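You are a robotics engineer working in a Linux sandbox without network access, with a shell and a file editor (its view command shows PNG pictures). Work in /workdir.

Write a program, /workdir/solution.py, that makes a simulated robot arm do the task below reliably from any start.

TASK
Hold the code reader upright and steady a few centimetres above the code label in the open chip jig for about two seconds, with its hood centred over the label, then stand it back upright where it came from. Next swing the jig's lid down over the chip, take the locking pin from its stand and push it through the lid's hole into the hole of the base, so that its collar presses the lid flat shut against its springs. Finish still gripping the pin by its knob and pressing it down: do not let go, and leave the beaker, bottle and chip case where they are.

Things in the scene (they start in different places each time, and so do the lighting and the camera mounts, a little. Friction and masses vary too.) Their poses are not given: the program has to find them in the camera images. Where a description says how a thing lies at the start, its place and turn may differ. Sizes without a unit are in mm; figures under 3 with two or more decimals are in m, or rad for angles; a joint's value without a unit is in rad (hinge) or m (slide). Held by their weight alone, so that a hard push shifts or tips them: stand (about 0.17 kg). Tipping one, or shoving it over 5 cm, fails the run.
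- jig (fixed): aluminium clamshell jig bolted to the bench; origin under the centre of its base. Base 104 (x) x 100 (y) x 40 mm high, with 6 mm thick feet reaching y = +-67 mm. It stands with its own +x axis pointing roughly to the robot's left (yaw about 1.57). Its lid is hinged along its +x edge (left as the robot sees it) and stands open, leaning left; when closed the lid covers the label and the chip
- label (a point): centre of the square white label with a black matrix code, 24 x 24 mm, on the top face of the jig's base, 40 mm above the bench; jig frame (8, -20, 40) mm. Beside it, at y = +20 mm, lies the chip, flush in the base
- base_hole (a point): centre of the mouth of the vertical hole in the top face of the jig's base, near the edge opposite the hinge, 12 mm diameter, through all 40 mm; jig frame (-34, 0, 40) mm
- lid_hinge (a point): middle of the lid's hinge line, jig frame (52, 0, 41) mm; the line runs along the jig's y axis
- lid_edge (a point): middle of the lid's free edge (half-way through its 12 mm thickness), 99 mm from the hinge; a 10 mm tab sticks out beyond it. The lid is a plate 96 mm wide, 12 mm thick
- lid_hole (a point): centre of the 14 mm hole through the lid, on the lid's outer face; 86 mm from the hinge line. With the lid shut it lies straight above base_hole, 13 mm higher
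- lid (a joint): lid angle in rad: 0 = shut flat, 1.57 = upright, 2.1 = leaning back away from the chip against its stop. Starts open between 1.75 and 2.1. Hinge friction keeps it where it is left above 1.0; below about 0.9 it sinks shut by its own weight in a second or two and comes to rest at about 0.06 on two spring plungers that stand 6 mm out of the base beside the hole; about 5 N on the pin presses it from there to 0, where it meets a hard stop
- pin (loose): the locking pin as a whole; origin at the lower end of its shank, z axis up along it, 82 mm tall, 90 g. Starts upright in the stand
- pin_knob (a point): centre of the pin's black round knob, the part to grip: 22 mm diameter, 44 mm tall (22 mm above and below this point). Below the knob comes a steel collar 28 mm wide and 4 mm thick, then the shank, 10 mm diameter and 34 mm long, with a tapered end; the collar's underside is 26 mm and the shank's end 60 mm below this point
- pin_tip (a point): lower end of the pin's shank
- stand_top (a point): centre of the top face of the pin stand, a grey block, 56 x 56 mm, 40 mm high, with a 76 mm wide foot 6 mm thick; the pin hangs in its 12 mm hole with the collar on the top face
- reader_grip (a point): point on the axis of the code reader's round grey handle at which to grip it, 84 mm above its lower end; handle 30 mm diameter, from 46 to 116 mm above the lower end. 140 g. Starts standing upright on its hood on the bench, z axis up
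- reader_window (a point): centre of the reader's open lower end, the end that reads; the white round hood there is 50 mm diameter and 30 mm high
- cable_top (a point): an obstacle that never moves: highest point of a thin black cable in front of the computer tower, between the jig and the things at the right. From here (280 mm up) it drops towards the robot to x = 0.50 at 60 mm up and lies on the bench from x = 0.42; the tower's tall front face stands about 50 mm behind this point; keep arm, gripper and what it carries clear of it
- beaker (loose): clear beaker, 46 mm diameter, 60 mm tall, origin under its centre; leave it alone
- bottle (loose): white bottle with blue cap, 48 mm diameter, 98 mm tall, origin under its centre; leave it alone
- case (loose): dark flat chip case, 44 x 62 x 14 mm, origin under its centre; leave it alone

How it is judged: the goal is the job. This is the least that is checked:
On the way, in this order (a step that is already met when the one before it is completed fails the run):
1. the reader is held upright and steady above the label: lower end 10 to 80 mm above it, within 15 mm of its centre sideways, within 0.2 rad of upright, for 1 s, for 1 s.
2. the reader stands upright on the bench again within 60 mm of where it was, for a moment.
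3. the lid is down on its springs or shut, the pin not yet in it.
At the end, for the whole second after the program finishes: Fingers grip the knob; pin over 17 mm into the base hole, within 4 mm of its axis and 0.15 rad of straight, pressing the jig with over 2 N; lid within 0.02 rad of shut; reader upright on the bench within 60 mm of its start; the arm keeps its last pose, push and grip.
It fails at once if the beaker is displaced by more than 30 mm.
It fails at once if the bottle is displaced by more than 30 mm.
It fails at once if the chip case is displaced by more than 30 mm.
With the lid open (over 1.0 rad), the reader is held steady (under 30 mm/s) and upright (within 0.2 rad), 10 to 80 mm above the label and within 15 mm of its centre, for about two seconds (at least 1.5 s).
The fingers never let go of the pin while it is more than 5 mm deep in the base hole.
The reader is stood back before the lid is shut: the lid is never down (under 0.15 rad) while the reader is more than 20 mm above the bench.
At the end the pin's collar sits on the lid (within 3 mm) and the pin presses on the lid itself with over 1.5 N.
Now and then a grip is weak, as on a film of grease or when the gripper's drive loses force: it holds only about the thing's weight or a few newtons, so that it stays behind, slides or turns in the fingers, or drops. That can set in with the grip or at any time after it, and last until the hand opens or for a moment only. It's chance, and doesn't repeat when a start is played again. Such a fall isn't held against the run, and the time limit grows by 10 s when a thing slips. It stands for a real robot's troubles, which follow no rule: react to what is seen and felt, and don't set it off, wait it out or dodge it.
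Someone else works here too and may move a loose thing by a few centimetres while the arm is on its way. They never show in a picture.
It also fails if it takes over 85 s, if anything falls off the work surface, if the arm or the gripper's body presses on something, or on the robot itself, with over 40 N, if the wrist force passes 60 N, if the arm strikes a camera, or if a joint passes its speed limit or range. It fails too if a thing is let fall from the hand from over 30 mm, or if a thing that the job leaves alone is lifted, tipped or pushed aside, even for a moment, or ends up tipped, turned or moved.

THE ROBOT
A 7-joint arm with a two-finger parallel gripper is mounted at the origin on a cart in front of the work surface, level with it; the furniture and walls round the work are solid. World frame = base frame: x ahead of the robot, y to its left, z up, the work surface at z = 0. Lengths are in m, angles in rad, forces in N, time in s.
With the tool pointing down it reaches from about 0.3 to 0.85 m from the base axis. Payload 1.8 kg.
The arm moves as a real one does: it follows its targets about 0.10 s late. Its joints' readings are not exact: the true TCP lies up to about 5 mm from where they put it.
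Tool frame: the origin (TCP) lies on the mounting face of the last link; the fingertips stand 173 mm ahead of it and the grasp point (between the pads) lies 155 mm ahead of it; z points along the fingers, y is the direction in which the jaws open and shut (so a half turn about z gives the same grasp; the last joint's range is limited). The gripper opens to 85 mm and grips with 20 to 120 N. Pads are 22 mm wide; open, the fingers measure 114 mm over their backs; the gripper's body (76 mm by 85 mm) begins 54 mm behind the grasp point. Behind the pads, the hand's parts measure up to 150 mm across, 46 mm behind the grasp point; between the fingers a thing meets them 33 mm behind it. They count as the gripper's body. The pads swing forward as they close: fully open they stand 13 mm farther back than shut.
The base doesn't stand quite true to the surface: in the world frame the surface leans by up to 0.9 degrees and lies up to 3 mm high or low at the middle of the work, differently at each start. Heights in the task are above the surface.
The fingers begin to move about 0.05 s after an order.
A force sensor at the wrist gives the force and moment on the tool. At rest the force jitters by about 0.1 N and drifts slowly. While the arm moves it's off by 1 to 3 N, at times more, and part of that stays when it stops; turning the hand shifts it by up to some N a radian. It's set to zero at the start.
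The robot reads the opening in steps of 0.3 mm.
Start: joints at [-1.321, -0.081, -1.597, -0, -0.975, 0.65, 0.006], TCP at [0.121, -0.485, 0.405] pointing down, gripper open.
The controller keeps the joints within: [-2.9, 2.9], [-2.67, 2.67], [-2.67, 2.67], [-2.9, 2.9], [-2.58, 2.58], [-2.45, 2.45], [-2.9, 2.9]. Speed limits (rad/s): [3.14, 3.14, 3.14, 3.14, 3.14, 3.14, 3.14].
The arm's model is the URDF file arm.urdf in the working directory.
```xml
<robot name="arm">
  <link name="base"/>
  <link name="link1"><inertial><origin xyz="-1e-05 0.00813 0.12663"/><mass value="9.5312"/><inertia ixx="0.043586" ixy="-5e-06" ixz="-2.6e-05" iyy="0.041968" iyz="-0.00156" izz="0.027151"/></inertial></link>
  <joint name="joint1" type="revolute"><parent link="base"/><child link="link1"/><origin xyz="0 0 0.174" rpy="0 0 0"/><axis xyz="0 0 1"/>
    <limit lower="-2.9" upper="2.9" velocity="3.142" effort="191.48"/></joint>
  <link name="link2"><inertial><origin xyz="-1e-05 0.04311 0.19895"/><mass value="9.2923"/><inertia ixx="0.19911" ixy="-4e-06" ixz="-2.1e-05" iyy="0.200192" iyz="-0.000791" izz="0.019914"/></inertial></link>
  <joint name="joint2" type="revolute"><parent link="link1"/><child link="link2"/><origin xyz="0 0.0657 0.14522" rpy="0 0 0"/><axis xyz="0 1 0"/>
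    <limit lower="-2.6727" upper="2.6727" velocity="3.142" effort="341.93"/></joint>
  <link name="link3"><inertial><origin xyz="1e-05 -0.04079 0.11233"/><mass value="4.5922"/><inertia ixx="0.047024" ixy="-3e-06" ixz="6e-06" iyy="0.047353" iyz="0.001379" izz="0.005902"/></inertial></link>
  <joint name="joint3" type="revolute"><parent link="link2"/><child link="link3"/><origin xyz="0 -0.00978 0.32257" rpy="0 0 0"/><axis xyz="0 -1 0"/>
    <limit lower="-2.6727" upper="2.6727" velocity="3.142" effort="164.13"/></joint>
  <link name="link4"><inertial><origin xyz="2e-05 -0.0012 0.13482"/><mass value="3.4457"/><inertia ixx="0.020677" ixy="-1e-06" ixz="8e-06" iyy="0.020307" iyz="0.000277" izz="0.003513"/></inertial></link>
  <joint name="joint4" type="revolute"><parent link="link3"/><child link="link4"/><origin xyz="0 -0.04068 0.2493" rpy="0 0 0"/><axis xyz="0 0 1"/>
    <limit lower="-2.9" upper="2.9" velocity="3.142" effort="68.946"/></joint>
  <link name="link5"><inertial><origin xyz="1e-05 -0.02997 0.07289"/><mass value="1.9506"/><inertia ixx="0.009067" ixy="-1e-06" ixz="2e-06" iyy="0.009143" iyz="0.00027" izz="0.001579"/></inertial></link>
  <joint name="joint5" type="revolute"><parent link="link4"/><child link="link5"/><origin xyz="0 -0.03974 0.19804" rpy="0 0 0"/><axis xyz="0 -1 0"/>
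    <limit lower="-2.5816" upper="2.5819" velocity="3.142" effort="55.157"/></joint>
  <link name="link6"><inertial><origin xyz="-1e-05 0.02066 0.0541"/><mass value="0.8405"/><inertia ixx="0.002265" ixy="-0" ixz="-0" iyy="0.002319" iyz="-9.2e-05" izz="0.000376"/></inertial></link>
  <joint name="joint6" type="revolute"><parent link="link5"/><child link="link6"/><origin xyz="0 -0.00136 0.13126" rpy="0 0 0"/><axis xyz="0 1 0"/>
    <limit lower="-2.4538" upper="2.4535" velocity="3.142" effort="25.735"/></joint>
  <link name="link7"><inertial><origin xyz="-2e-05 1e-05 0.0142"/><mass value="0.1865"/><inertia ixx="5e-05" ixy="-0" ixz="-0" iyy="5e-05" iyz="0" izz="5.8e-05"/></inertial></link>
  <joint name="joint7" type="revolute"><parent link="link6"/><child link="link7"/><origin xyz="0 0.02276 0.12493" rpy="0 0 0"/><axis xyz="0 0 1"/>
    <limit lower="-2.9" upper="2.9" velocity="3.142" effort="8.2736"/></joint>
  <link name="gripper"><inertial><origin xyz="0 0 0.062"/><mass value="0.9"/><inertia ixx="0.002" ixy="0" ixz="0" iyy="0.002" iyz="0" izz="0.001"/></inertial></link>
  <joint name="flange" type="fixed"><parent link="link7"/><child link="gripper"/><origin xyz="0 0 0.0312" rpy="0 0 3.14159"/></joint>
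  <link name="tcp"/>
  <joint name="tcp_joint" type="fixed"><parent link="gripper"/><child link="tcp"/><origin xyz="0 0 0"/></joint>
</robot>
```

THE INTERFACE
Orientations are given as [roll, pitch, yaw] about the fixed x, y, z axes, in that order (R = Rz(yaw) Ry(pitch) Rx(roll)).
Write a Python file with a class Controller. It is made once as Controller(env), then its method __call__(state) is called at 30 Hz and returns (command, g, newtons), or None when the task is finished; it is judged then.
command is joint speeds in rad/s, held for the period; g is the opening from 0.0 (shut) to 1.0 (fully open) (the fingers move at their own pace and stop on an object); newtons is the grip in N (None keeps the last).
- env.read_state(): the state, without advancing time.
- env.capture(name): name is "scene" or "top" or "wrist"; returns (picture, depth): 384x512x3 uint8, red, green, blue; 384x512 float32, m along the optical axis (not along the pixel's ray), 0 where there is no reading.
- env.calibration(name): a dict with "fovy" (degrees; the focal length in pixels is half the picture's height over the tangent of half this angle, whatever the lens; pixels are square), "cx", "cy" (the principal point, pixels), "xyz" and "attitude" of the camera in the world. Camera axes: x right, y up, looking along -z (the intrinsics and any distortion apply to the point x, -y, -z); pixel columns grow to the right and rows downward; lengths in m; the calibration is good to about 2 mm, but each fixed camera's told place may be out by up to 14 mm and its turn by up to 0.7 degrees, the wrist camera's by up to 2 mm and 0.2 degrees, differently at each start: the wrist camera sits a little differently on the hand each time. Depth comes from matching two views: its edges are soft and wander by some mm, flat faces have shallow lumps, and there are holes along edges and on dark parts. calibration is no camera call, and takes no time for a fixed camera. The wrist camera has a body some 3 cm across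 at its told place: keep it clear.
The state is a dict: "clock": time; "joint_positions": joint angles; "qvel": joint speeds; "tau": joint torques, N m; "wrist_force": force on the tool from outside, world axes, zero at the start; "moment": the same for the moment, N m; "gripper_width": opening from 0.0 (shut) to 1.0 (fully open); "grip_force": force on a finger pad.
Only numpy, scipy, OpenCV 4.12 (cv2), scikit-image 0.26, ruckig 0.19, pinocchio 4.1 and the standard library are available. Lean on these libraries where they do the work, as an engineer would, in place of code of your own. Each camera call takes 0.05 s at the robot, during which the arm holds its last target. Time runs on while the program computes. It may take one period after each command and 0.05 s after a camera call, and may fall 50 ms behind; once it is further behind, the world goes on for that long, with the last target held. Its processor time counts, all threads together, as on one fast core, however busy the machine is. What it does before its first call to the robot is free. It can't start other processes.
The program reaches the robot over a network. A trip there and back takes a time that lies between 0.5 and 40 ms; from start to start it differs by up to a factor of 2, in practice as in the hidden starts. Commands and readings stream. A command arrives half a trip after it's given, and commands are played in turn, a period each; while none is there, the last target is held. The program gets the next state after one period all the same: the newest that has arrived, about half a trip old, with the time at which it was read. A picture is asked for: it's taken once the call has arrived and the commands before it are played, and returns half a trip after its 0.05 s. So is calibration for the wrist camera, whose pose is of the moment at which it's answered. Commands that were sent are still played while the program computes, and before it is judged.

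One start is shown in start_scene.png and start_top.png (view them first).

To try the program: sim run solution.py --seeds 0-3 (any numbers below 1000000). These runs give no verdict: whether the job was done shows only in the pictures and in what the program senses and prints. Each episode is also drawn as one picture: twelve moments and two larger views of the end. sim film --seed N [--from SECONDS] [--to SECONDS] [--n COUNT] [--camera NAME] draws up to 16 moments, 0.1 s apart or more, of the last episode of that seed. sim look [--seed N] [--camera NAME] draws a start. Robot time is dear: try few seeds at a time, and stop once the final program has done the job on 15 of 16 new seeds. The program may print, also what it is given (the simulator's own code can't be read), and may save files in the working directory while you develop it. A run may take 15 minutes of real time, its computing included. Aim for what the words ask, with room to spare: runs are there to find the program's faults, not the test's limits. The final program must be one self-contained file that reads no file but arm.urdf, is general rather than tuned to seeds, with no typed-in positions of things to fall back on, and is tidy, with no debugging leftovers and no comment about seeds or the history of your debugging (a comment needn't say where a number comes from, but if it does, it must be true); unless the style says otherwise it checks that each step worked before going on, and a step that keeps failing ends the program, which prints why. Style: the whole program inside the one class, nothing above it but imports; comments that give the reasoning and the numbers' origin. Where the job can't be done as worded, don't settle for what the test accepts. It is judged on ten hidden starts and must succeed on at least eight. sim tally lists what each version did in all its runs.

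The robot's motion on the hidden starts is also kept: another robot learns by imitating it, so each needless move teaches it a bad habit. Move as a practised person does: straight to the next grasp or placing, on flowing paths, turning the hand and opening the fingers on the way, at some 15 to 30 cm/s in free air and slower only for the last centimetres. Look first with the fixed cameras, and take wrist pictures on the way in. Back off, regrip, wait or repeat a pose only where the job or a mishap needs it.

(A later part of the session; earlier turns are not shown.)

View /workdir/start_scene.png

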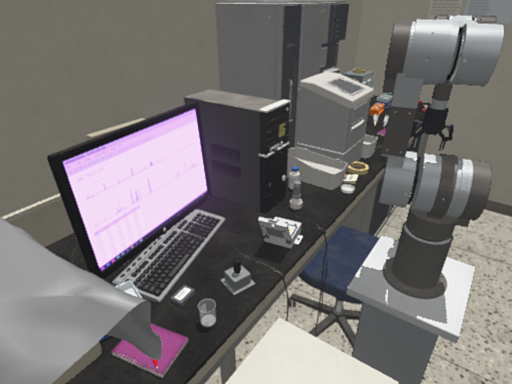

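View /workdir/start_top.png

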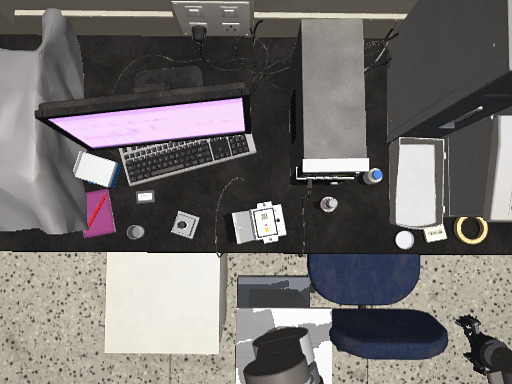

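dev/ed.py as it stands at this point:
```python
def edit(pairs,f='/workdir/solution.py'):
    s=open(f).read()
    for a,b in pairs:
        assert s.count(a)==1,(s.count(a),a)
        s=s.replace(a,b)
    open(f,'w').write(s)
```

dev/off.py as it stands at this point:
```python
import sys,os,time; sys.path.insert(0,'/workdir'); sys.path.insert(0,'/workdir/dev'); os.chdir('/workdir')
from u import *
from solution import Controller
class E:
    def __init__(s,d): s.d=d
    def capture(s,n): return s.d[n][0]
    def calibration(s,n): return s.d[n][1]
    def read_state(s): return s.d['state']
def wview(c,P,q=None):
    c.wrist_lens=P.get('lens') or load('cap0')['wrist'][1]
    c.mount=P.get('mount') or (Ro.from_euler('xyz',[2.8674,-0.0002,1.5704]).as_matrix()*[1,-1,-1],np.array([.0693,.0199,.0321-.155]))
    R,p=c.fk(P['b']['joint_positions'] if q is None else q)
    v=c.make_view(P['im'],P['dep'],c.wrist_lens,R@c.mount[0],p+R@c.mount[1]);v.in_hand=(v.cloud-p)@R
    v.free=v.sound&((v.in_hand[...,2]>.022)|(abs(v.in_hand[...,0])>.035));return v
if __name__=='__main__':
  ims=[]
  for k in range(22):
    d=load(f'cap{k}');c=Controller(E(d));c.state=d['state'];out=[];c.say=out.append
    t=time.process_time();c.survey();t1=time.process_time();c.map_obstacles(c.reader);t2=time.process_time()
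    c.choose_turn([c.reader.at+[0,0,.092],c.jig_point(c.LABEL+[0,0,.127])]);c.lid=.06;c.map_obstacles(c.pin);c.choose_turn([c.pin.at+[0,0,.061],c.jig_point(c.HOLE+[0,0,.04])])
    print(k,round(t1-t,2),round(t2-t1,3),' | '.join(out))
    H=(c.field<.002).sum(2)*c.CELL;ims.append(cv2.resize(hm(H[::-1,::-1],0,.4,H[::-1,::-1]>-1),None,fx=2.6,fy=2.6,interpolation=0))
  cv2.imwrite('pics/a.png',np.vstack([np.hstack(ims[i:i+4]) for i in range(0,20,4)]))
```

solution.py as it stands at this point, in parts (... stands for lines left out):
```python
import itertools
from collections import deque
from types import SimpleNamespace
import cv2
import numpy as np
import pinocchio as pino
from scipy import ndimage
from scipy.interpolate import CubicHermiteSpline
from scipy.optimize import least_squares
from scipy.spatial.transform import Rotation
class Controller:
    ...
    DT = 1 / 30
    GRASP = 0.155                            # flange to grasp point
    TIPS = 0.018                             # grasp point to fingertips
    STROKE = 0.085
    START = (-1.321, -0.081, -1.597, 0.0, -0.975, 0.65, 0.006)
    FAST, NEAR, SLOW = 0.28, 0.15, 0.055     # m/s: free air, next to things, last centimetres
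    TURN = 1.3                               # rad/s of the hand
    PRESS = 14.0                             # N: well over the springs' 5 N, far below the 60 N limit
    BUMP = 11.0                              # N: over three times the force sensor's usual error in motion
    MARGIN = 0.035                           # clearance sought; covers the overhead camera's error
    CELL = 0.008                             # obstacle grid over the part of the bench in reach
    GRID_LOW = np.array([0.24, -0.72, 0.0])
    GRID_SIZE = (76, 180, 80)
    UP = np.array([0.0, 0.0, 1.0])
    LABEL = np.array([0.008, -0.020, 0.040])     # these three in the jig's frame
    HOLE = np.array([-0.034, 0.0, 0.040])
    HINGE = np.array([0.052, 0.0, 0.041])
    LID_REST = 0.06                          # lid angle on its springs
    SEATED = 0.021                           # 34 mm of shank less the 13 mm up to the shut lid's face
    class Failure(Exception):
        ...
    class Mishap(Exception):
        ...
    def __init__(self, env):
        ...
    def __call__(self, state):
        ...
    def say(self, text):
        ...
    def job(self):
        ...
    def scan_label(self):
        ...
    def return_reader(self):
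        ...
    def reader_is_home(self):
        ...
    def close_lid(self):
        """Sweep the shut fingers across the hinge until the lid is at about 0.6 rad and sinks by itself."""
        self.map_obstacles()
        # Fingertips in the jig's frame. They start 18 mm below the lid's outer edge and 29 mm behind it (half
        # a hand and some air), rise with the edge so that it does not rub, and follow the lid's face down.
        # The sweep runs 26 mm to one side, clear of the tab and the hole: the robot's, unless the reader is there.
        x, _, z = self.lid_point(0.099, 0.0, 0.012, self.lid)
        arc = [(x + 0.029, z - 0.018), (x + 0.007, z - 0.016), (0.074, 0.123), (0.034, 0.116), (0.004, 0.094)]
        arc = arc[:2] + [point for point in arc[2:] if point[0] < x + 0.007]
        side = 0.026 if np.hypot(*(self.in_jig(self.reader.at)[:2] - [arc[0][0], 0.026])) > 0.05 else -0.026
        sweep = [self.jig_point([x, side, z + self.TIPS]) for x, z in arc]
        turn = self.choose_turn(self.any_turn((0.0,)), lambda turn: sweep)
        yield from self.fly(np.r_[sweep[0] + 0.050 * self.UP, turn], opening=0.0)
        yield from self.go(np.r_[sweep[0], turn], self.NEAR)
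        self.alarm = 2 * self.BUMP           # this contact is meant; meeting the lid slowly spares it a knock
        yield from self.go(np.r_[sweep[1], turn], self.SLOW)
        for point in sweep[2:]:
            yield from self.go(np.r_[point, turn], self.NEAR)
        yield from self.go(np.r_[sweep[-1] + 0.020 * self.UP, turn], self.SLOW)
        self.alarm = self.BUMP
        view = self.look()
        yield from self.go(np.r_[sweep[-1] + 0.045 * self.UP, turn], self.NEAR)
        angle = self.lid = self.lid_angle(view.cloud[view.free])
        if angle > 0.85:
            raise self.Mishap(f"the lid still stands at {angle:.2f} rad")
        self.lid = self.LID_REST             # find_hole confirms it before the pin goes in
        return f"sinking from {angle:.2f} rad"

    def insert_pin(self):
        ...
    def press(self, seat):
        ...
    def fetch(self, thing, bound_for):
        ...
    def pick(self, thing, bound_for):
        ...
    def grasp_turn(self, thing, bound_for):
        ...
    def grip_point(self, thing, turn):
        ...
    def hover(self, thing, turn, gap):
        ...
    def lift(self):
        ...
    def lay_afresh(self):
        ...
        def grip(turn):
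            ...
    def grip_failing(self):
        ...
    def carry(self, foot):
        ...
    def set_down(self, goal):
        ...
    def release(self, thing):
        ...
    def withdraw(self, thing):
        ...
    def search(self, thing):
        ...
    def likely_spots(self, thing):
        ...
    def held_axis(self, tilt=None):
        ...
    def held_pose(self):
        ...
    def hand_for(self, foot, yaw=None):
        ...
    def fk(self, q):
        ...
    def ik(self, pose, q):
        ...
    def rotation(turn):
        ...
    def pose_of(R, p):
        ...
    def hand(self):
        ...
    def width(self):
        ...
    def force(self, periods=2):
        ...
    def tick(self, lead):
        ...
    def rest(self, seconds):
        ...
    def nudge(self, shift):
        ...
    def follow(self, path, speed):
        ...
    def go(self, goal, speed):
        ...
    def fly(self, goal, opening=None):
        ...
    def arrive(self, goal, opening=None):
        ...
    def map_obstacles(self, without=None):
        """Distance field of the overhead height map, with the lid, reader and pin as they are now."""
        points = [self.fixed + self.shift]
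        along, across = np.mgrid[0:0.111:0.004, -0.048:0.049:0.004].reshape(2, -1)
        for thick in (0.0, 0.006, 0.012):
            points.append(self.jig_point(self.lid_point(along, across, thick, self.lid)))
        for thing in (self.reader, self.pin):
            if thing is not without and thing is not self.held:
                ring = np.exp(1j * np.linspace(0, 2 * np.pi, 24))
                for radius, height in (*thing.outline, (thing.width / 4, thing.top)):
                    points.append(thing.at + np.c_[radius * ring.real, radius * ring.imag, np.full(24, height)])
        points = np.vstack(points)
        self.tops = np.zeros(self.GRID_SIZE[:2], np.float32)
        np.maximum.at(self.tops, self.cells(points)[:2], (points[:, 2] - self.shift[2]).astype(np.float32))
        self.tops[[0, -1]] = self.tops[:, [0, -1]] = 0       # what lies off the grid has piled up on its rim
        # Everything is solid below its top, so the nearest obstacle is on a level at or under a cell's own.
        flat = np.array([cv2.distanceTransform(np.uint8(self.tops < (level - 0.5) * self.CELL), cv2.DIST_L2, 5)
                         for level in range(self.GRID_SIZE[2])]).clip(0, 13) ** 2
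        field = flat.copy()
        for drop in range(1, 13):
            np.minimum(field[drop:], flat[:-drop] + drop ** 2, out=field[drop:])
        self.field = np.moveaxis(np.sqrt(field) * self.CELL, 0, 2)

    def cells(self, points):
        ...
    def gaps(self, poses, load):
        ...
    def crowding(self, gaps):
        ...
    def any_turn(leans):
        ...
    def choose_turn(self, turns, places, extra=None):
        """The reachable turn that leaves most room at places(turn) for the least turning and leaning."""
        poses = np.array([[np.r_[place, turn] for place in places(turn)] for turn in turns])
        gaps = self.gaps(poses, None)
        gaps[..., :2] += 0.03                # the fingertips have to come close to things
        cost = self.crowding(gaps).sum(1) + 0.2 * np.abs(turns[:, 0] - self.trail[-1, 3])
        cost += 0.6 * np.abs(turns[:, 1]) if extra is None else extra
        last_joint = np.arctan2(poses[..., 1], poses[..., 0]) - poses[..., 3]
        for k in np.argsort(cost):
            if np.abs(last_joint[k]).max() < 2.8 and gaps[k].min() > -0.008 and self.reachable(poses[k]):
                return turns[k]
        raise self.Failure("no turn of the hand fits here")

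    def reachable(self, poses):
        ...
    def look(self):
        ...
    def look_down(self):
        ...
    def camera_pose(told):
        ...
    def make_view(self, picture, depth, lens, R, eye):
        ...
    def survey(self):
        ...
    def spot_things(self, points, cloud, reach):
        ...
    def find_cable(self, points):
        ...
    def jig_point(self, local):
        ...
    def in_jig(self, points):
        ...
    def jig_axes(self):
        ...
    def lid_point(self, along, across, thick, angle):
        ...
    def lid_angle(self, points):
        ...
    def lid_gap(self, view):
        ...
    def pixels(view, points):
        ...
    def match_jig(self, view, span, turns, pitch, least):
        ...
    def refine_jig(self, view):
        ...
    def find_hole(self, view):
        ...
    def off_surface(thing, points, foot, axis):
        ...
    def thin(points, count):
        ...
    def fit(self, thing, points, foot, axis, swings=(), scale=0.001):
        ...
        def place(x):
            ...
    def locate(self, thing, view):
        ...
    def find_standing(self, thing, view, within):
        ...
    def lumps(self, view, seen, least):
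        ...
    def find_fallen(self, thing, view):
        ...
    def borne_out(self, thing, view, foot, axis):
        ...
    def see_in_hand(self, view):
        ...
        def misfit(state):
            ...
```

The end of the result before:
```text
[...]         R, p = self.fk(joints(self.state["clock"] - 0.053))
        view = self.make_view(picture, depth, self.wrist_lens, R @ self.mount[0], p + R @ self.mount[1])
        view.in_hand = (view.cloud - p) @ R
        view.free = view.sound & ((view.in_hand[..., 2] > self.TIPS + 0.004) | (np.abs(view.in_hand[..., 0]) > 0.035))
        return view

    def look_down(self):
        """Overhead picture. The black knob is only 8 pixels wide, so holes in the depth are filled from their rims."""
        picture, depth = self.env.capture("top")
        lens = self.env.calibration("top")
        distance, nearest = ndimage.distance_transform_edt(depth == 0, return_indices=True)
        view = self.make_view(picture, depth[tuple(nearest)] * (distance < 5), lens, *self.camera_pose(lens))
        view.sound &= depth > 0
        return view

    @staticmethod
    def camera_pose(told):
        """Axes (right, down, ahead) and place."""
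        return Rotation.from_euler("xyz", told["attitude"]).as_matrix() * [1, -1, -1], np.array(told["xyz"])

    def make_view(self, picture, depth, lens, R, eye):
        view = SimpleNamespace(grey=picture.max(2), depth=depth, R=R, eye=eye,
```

```bash
cd /workdir; python3 - <<'E'
import sys;sys.path.insert(0,'dev')
from ed import edit
edit([
('''and sinks by itself."""
        self.map_obstacles()
''','''and sinks by itself."""
'''),
('''        turn = self.choose_turn(self.any_turn((0.0,)), lambda turn: sweep)
''','''        self.map_obstacles(without="lid")    # the lid gives way, so it has no say in the hand's turn
        turn = self.choose_turn(self.any_turn((0.0,)), lambda turn: sweep)
        self.map_obstacles()
'''),
('''        for thick in (0.0, 0.006, 0.012):
''','''        for thick in () if without == "lid" else (0.0, 0.006, 0.012):
'''),
])
E
cat > dev/turns.py <<'E'
exec(open('/workdir/dev/paths.py').read().split("out={}")[0])
rows=[];seen=[]
for d in D:
    c=Controller(E(d));c.state=d['state'];list(c.survey())
    if any(np.allclose(c.jig,j,atol=.002) for j in seen):continue
    seen.append(c.jig)
    def put(p):
        for x in np.linspace(c.pose,p,30):c.q=c.ik(x,c.q)[0]
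        c.trail[:]=p;c.pose=p
    c.map_obstacles(c.reader);t1=c.grasp_turn(c.reader,c.jig_point(c.LABEL+[0,0,.035]));put(c.hover(c.reader,t1,.02))
    got=[];c.fly=lambda g,opening=None:(got.append(g),iter([0]))[1];t=time.process_time();next(c.close_lid());t=time.process_time()-t;t2=got[0][3:]
    put(np.r_[c.jig_point([0,.026,.157]),t2]);c.lid=.06;c.map_obstacles(c.pin);t3=c.grasp_turn(c.pin,c.jig_point(c.HOLE-[0,0,.021]))
    rows.append([t1[0]+1.327,t2[0]-t1[0],t3[0]-t2[0],t1[1],t3[1],t])
a=np.array(rows);print(len(a),'\n',a.min(0),'\n',np.median(abs(a),0),'\n',a.max(0))
E
python3 dev/turns.py
```

```text
30 
 [-0.873  0.    -1.2    0.     0.     0.04 ] 
 [0.027 0.    0.    0.    0.    0.042] 
 [0.027 0.    3.8   0.15  0.15  0.047]
```

```bash
cd /workdir; python3 - <<'E'
import sys;sys.path.insert(0,'dev')
from ed import edit
edit([
('''        cost = self.crowding(gaps).sum(1) + 0.2 * np.abs(turns[:, 0] - self.trail[-1, 3])
''','''        turning = np.abs(turns[:, 0] - self.trail[-1, 3])
        cost = self.crowding(gaps).sum(1) + 0.2 * turning + 0.15 * turning ** 2
'''),
])
E
cat >> dev/turns.py <<'E'
print(np.sort(a[:,2]))
E
sed -i 's/^    rows.append/    g=c.gaps(np.array([np.r_[c.grip_point(c.pin,t3),t3],np.r_[c.jig_point(c.HOLE+[0,0,.039]),t3]]),None)[:,2:].min();print(round(g,3),end=" ")\n    rows.append/' dev/turns.py; python3 dev/turns.py; python3 dev/paths.py
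```

```text
0.03 0.03 0.03 0.02 0.03 0.03 0.019 0.028 0.03 0.03 0.03 0.012 0.03 0.03 0.03 0.02 0.03 0.03 0.03 0.03 0.028 0.03 0.03 0.019 0.03 0.012 0.03 0.03 0.03 0.03 30 
 [-0.873  0.    -1.2    0.     0.     0.034] 
 [0.027 0.    0.    0.    0.    0.04 ] 
 [0.027 0.    0.2   0.15  0.15  0.044]
[-1.2 -0.3 -0.3 -0.2 -0.1 -0.1  0.   0.   0.   0.   0.   0.   0.   0.   0.   0.   0.   0.   0.   0.   0.   0.   0.   0.   0.   0.   0.1  0.2  0.2  0.2]
pin out L       16 detour,top,minx,gap,midgap  min [1.013 0.091 0.404 0.015 0.025] med [1.017 0.091 0.429 0.016 0.032] max [1.082 0.091 0.492 0.016 0.032]
pin out R       14 detour,top,minx,gap,midgap  min [1.035 0.091 0.384 0.016 0.019] med [1.151 0.091 0.402 0.016 0.025] max [1.374 0.117 0.436 0.016 0.032]
reader back L   14 detour,top,minx,gap,midgap  min [1.149 0.097 0.385 0.014 0.014] med [1.428 0.184 0.445 0.019 0.022] max [1.804 0.191 0.479 0.019 0.031]
reader back R   16 detour,top,minx,gap,midgap  min [1.01  0.088 0.378 0.019 0.019] med [1.125 0.088 0.405 0.019 0.025] max [1.504 0.097 0.422 0.019 0.03 ]
reader out L    14 detour,top,minx,gap,midgap  min [1.125 0.107 0.378 0.014 0.019] med [1.272 0.182 0.447 0.019 0.026] max [1.527 0.196 0.475 0.019 0.035]
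reader out R    16 detour,top,minx,gap,midgap  min [1.01  0.107 0.383 0.014 0.014] med [1.125 0.107 0.409 0.019 0.023] max [1.469 0.113 0.423 0.019 0.032]
to pin L        16 detour,top,minx,gap,midgap  min [1.    0.157 0.386 0.042 0.042] med [1.    0.157 0.418 0.042 0.042] max [1.    0.157 0.477 0.042 0.042]
to pin R        14 detour,top,minx,gap,midgap  min [1.013 0.157 0.384 0.022 0.022] med [1.084 0.157 0.393 0.033 0.033] max [1.286 0.175 0.414 0.04  0.04 ]
to reader L     14 detour,top,minx,gap,midgap  min [1.    0.25  0.121 0.032 0.032] med [1.005 0.25  0.121 0.039 0.039] max [1.017 0.25  0.121 0.042 0.042]
to reader R     16 detour,top,minx,gap,midgap  min [1.    0.25  0.121 0.03  0.042] med [1.    0.25  0.121 0.042 0.042] max [1.    0.25  0.121 0.042 0.042]
```

```bash
cd /workdir; f(){ grep -v "printed\|drawn\|survey: done" | sed 's/peaks.*limit)://'; }; sim run solution.py --seeds 300-307 | f; sim run solution.py --seeds 308-315 | f; grep -n -i "debug\|seed" solution.py; sed -n 1,14p solution.py; awk 'length>120' solution.py
```

```text
seed 300: ran (24.7 s, 0.31 s of it while the program computed)
   {'wrist_N': 16.09, 'joint_speed': 0.22}
      8.5 s  scan label: done, hood 35 mm above the label and 0.6 mm off its centre
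     11.6 s  return reader: done, upright, 0.8 mm from where it stood
     14.9 s  close lid: done, sinking from 0.61 rad
     23.4 s  insert pin: done, lid at 0.000 rad, collar +0.0 mm from its seat, pushing with 17 N
seed 301: ran (28.56 s, 0.29 s of it while the program computed)
   {'wrist_N': 14.9, 'joint_speed': 0.28}
      9.1 s  scan label: done, hood 35 mm above the label and 0.5 mm off its centre
     12.7 s  return reader: done, upright, 0.4 mm from where it stood
     16.3 s  close lid: done, sinking from 0.66 rad
     20.3 s  insert pin: weak grip on the pin (11 of 70 N, slid 0 mm); put it back to grip it afresh
     27.3 s  insert pin: done, lid at 0.001 rad, collar +0.1 mm from its seat, pushing with 16 N
seed 302: ran (28.31 s, 0.31 s of it while the program computed)
   {'wrist_N': 17.72, 'joint_speed': 0.28}
     11.7 s  scan label: done, hood 35 mm above the label and 0.3 mm off its centre
     15.5 s  return reader: done, upright, 1.4 mm from where it stood
     18.4 s  close lid: done, sinking from 0.64 rad
     27.0 s  insert pin: done, lid at -0.004 rad, collar -0.5 mm from its seat, pushing with 17 N
seed 303: ran (26.96 s, 0.31 s of it while the program computed)
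   {'wrist_N': 15.69, 'joint_speed': 0.25}
      9.3 s  scan label: done, hood 35 mm above the label and 0.5 mm off its centre
     13.1 s  return reader: done, upright, 0.6 mm from where it stood
     17.2 s  close lid: done, sinking from 0.60 rad
     25.7 s  insert pin: done, lid at -0.001 rad, collar -0.2 mm from its seat, pushing with 17 N
seed 304: ran (28.01 s, 0.23 s of it while the program computed)
   {'wrist_N': 14.35, 'joint_speed': 0.29}
     11.3 s  scan label: done, hood 35 mm above the label and 0.4 mm off its centre
     15.2 s  return reader: done, upright, 0.9 mm from where it stood
     18.3 s  close lid: done, sinking from 0.64 rad
     26.7 s  insert pin: done, lid at -0.001 rad, collar -0.2 mm from its seat, pushing with 15 N
seed 305: ran (25.58 s, 0.25 s of it while the program computed)
   {'wrist_N': 15.13, 'joint_speed': 0.24}
      8.9 s  scan label: done, hood 35 mm above the label and 0.6 mm off its centre
     12.2 s  return reader: done, upright, 1.3 mm from where it stood
     15.7 s  close lid: done, sinking from 0.60 rad
     24.3 s  insert pin: done, lid at 0.000 rad, collar +0.0 mm from its seat, pushing with 16 N
seed 306: ran (26.3 s, 0.23 s of it while the program computed)
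   {'wrist_N': 15.64, 'joint_speed': 0.26}
      9.0 s  scan label: done, hood 35 mm above the label and 0.5 mm off its centre
     12.6 s  return reader: done, upright, 0.6 mm from where it stood
     16.4 s  close lid: done, sinking from 0.66 rad
     25.0 s  insert pin: done, lid at -0.003 rad, collar -0.5 mm from its seat, pushing with 17 N
seed 307: ran (25.76 s, 0.25 s of it while the program computed)
   {'wrist_N': 14.97, 'joint_speed': 0.23}
      9.0 s  scan label: done, hood 35 mm above the label and 0.4 mm off its centre
     12.4 s  return reader: done, upright, 0.7 mm from where it stood
     16.1 s  close lid: done, sinking from 0.64 rad
     24.5 s  insert pin: done, lid at -0.001 rad, collar -0.2 mm from its seat, pushing with 16 N
8 run
seed 308: ran (28.16 s, 0.28 s of it while the program computed)
   {'wrist_N': 18.5, 'joint_speed': 0.3}
     11.1 s  scan label: done, hood 35 mm above the label and 0.2 mm off its centre
     15.0 s  return reader: done, upright, 0.7 mm from where it stood
     17.9 s  close lid: done, sinking from 0.62 rad
     26.9 s  insert pin: done, lid at -0.001 rad, collar -0.1 mm from its seat, pushing with 19 N
seed 309: ran (27.45 s, 0.3 s of it while the program computed)
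   {'wrist_N': 16.16, 'joint_speed': 0.28}
     11.2 s  scan label: done, hood 35 mm above the label and 0.3 mm off its centre
     14.9 s  return reader: done, upright, 1.2 mm from where it stood
     17.6 s  close lid: done, sinking from 0.63 rad
     26.1 s  insert pin: done, lid at -0.000 rad, collar -0.1 mm from its seat, pushing with 17 N
seed 310: ran (26.13 s, 0.3 s of it while the program computed)
   {'wrist_N': 14.98, 'joint_speed': 0.28}
     10.2 s  scan label: done, hood 35 mm above the label and 0.6 mm off its centre
     13.3 s  return reader: done, upright, 0.4 mm from where it stood
     15.9 s  close lid: done, sinking from 0.64 rad
     24.8 s  insert pin: done, lid at -0.004 rad, collar -0.8 mm from its seat, pushing with 16 N
seed 311: ran (27.69 s, 0.24 s of it while the program computed)
   {'wrist_N': 16.83, 'joint_speed': 0.29}
     11.3 s  scan label: done, hood 35 mm above the label and 0.6 mm off its centre
     15.0 s  return reader: done, upright, 1.0 mm from where it stood
     18.0 s  close lid: done, sinking from 0.64 rad
     26.4 s  insert pin: done, lid at 0.001 rad, collar +0.0 mm from its seat, pushing with 17 N
seed 312: ran (26.84 s, 0.28 s of it while the program computed)
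   {'wrist_N': 17.71, 'joint_speed': 0.26}
      9.0 s  scan label: done, hood 35 mm above the label and 0.5 mm off its centre
     12.5 s  return reader: done, upright, 0.7 mm from where it stood
     16.3 s  close lid: done, sinking from 0.67 rad
     25.5 s  insert pin: done, lid at -0.002 rad, collar -0.3 mm from its seat, pushing with 16 N
seed 313: ran (25.74 s, 0.21 s of it while the program computed)
   {'wrist_N': 19.1, 'joint_speed': 0.23}
      8.9 s  scan label: done, hood 35 mm above the label and 0.5 mm off its centre
     12.2 s  return reader: done, upright, 1.3 mm from where it stood
     15.9 s  close lid: done, sinking from 0.62 rad
     24.4 s  insert pin: done, lid at -0.003 rad, collar -0.4 mm from its seat, pushing with 19 N
seed 314: ran (25.75 s, 0.2 s of it while the program computed)
   {'wrist_N': 16.74, 'joint_speed': 0.29}
     10.2 s  scan label: done, hood 35 mm above the label and 0.4 mm off its centre
     13.2 s  return reader: done, upright, 0.9 mm from where it stood
     15.9 s  close lid: done, sinking from 0.65 rad
     24.4 s  insert pin: done, lid at -0.002 rad, collar -0.2 mm from its seat, pushing with 17 N
seed 315: ran (26.66 s, 0.31 s of it while the program computed)
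   {'wrist_N': 17.18, 'joint_speed': 0.28}
     10.7 s  scan label: done, hood 35 mm above the label and 0.5 mm off its centre
     14.1 s  return reader: done, upright, 1.0 mm from where it stood
     16.8 s  close lid: done, sinking from 0.68 rad
     25.4 s  insert pin: done, lid at -0.002 rad, collar -0.4 mm from its seat, pushing with 17 N
8 run
import itertools
from collections import deque
from types import SimpleNamespace

import cv2
import numpy as np
import pinocchio as pino
from scipy import ndimage
from scipy.interpolate import CubicHermiteSpline
from scipy.optimize import least_squares
from scipy.spatial.transform import Rotation


class Controller:
```

```bash
cd /workdir; python3 -c "
import cv2,numpy as np,glob
ims=[cv2.resize(cv2.imread(glob.glob(f'pics/film_*_{s}.png')[0])[675:],None,fx=.42,fy=.42,interpolation=cv2.INTER_AREA) for s in range(300,316)]
cv2.imwrite('pics/a.png',np.vstack([np.hstack(ims[i:i+4]) for i in range(0,16,4)]))"; sim tally | tail -25
```

View /workdir/pics/a.png

```text
versions 1-13: 50 runs
version 14, dev/run.py: 3 runs, on seeds 23-25; peak wrist force 16 N, highest fall 0 mm, largest shift of a thing to be left alone 3 mm
version 15, dev/run.py: 1 runs, on seeds 26; peak wrist force 14 N, highest fall 0 mm, largest shift of a thing to be left alone 2 mm
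version 16, dev/run.py: 1 runs, on seeds 27; peak wrist force 1 N, highest fall 0 mm, largest shift of a thing to be left alone 0 mm
version 17, dev/run.py: 1 runs, on seeds 28; peak wrist force 13 N, highest fall 16 mm, largest shift of a thing to be left alone 2 mm
version 18, dev/run.py: 1 runs, on seeds 29; peak wrist force 15 N, highest fall 9 mm, largest shift of a thing to be left alone 3 mm
version 19, solution.py: 8 runs, on seeds 100-107; peak wrist force 19 N, highest fall 0 mm, largest shift of a thing to be left alone 8 mm
version 20, solution.py: 8 runs, on seeds 200-207; peak wrist force 18 N, highest fall 0 mm, largest shift of a thing to be left alone 9 mm
version 21, solution.py: 8 runs, on seeds 208-215; peak wrist force 20 N, highest fall 0 mm, largest shift of a thing to be left alone 4 mm
version 22, dev/run.py: 1 runs, on seeds 211; peak wrist force 19 N, highest fall 0 mm, largest shift of a thing to be left alone 3 mm
version 23, dev/run.py: 4 runs, on seeds 4,12,14,211; peak wrist force 19 N, highest fall 0 mm, largest shift of a thing to be left alone 3 mm
version 24, dev/run.py: 2 runs, on seeds 12,211; peak wrist force 21 N, highest fall 0 mm, largest shift of a thing to be left alone 3 mm
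version 25, solution.py as it stands: 16 runs, on seeds 300-315; peak wrist force 19 N, highest fall 0 mm, largest shift of a thing to be left alone 4 mm
```

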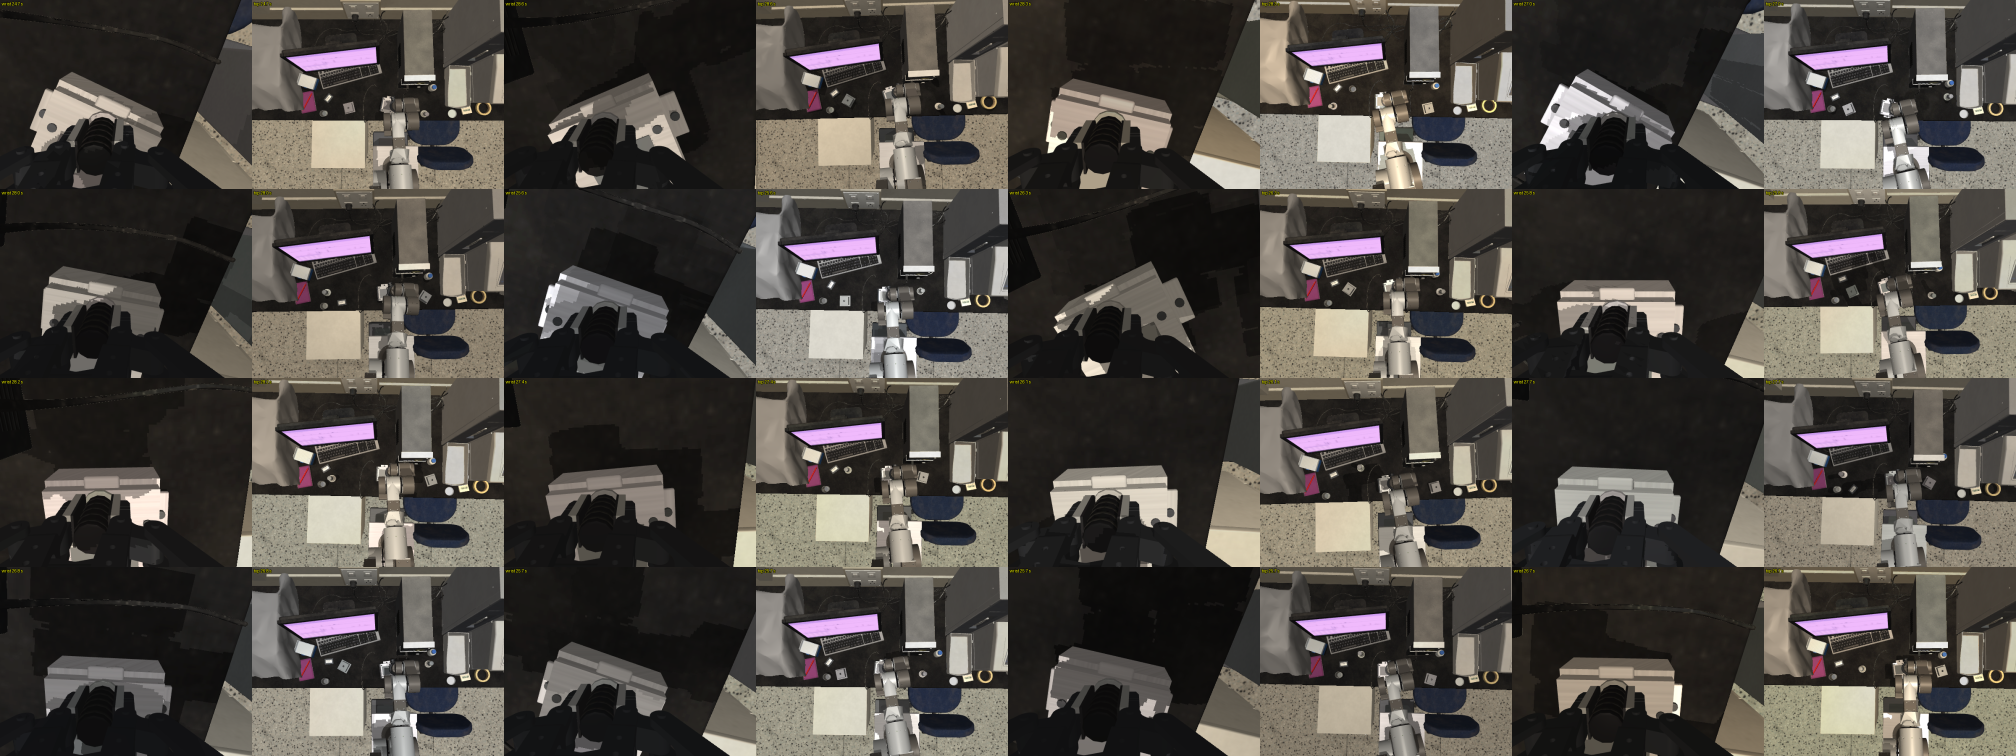

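```bash
cd /workdir; sim tally dev/run.py | head -14; cat > dev/v10.py <<'E'
from off import *
import glob
np.set_printoptions(precision=1,suppress=True,linewidth=200)
c=Controller(None)
for k in ('95480','25021','53239','31029','14221','48013','72728','58973','56265','30276'):
    log,pics=load('r'+k);W=[P for P in pics if P['name']=='wrist'];i=[j for j,P in enumerate(W) if P['held']=='pin'][0]
    S=sorted([l[0] for l in log]+[P['b'] for P in pics],key=lambda s:s['clock']);t=[s['clock'] for s in S];Q=np.array([s['joint_positions'] for s in S]);r=[]
    for P in W[i-2:i+1]:
        v=wview(c,P,np.array([np.interp(P['b']['clock']-.053,t,x) for x in Q.T]));h=c.fk(W[i-1]['b']['joint_positions'])[1]
        p=v.cloud[v.sound&(abs(v.height-.04)<.002)&(np.linalg.norm(v.cloud[...,:2]-h[:2],axis=2)<.045)][:,:2]*1000
        if not r: a=np.radians(cv2.minAreaRect(p.astype('f4'))[2]);A=np.array([[np.cos(a),np.sin(a)],[-np.sin(a),np.cos(a)]]);cam=(v.eye[:2]-h[:2])@A.T;A=A*np.sign(cam)[:,None]
        r.append(np.percentile(p@A.T,99.5,axis=0))
    tt=W[i-1]['b']['clock'];e=[np.linalg.norm(c.fk(l[0]['joint_positions'])[1][:2]-h[:2]) for l in log if tt<l[0]['clock']<W[i]['b']['clock']]
    print(k,'stand edges moved: hover->grip',r[1]-r[0],' grip->lifted',r[2]-r[1],' hand side error %.1f'%(1000*max(e)))
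E
python3 dev/v10.py
```

```text
versions 1-13: 50 runs
version 14, dev/run.py: 3 runs, on seeds 23-25; peak wrist force 16 N, highest fall 0 mm, largest shift of a thing to be left alone 3 mm
version 15, dev/run.py: 1 runs, on seeds 26; peak wrist force 14 N, highest fall 0 mm, largest shift of a thing to be left alone 2 mm
version 16, dev/run.py: 1 runs, on seeds 27; peak wrist force 1 N, highest fall 0 mm, largest shift of a thing to be left alone 0 mm
version 17, dev/run.py: 1 runs, on seeds 28; peak wrist force 13 N, highest fall 16 mm, largest shift of a thing to be left alone 2 mm
version 18, dev/run.py: 1 runs, on seeds 29; peak wrist force 15 N, highest fall 9 mm, largest shift of a thing to be left alone 3 mm
version 19, solution.py: 8 runs, on seeds 100-107; peak wrist force 19 N, highest fall 0 mm, largest shift of a thing to be left alone 8 mm
version 20, solution.py: 8 runs, on seeds 200-207; peak wrist force 18 N, highest fall 0 mm, largest shift of a thing to be left alone 9 mm
version 21, solution.py: 8 runs, on seeds 208-215; peak wrist force 20 N, highest fall 0 mm, largest shift of a thing to be left alone 4 mm
version 22, dev/run.py: 1 runs, on seeds 211; peak wrist force 19 N, highest fall 0 mm, largest shift of a thing to be left alone 3 mm
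version 23, dev/run.py: 4 runs, on seeds 4,12,14,211; peak wrist force 19 N, highest fall 0 mm, largest shift of a thing to be left alone 3 mm
version 24, dev/run.py as it stands: 2 runs, on seeds 12,211; peak wrist force 21 N, highest fall 0 mm, largest shift of a thing to be left alone 3 mm
version 25, solution.py: 16 runs, on seeds 300-315; peak wrist force 19 N, highest fall 0 mm, largest shift of a thing to be left alone 4 mm
95480 stand edges moved: hover->grip [-0.2  0.1]  grip->lifted [ 2.5 -1.1]  hand side error 6.2
25021 stand edges moved: hover->grip [-0.5  0.2]  grip->lifted [ 2.  -1.6]  hand side error 6.6
53239 stand edges moved: hover->grip [0.6 0.3]  grip->lifted [ 2.2 -1.2]  hand side error 6.6
31029 stand edges moved: hover->grip [-0.3  0.6]  grip->lifted [-2.4 -1.7]  hand side error 6.5
14221 stand edges moved: hover->grip [-0.3 -0. ]  grip->lifted [ 1.1 -0.4]  hand side error 6.8
48013 stand edges moved: hover->grip [-0.1 -0.3]  grip->lifted [2.2 2.3]  hand side error 6.6
72728 stand edges moved: hover->grip [-0.  -0.4]  grip->lifted [0.6 0.7]  hand side error 5.7
58973 stand edges moved: hover->grip [0.5 0.8]  grip->lifted [-0.5 -2.6]  hand side error 6.5
56265 stand edges moved: hover->grip [0.1 0.1]  grip->lifted [ 2.  -0.3]  hand side error 6.4
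30276 stand edges moved: hover->grip [-0.5  0.4]  grip->lifted [2.1 2.5]  hand side error 6.8
```

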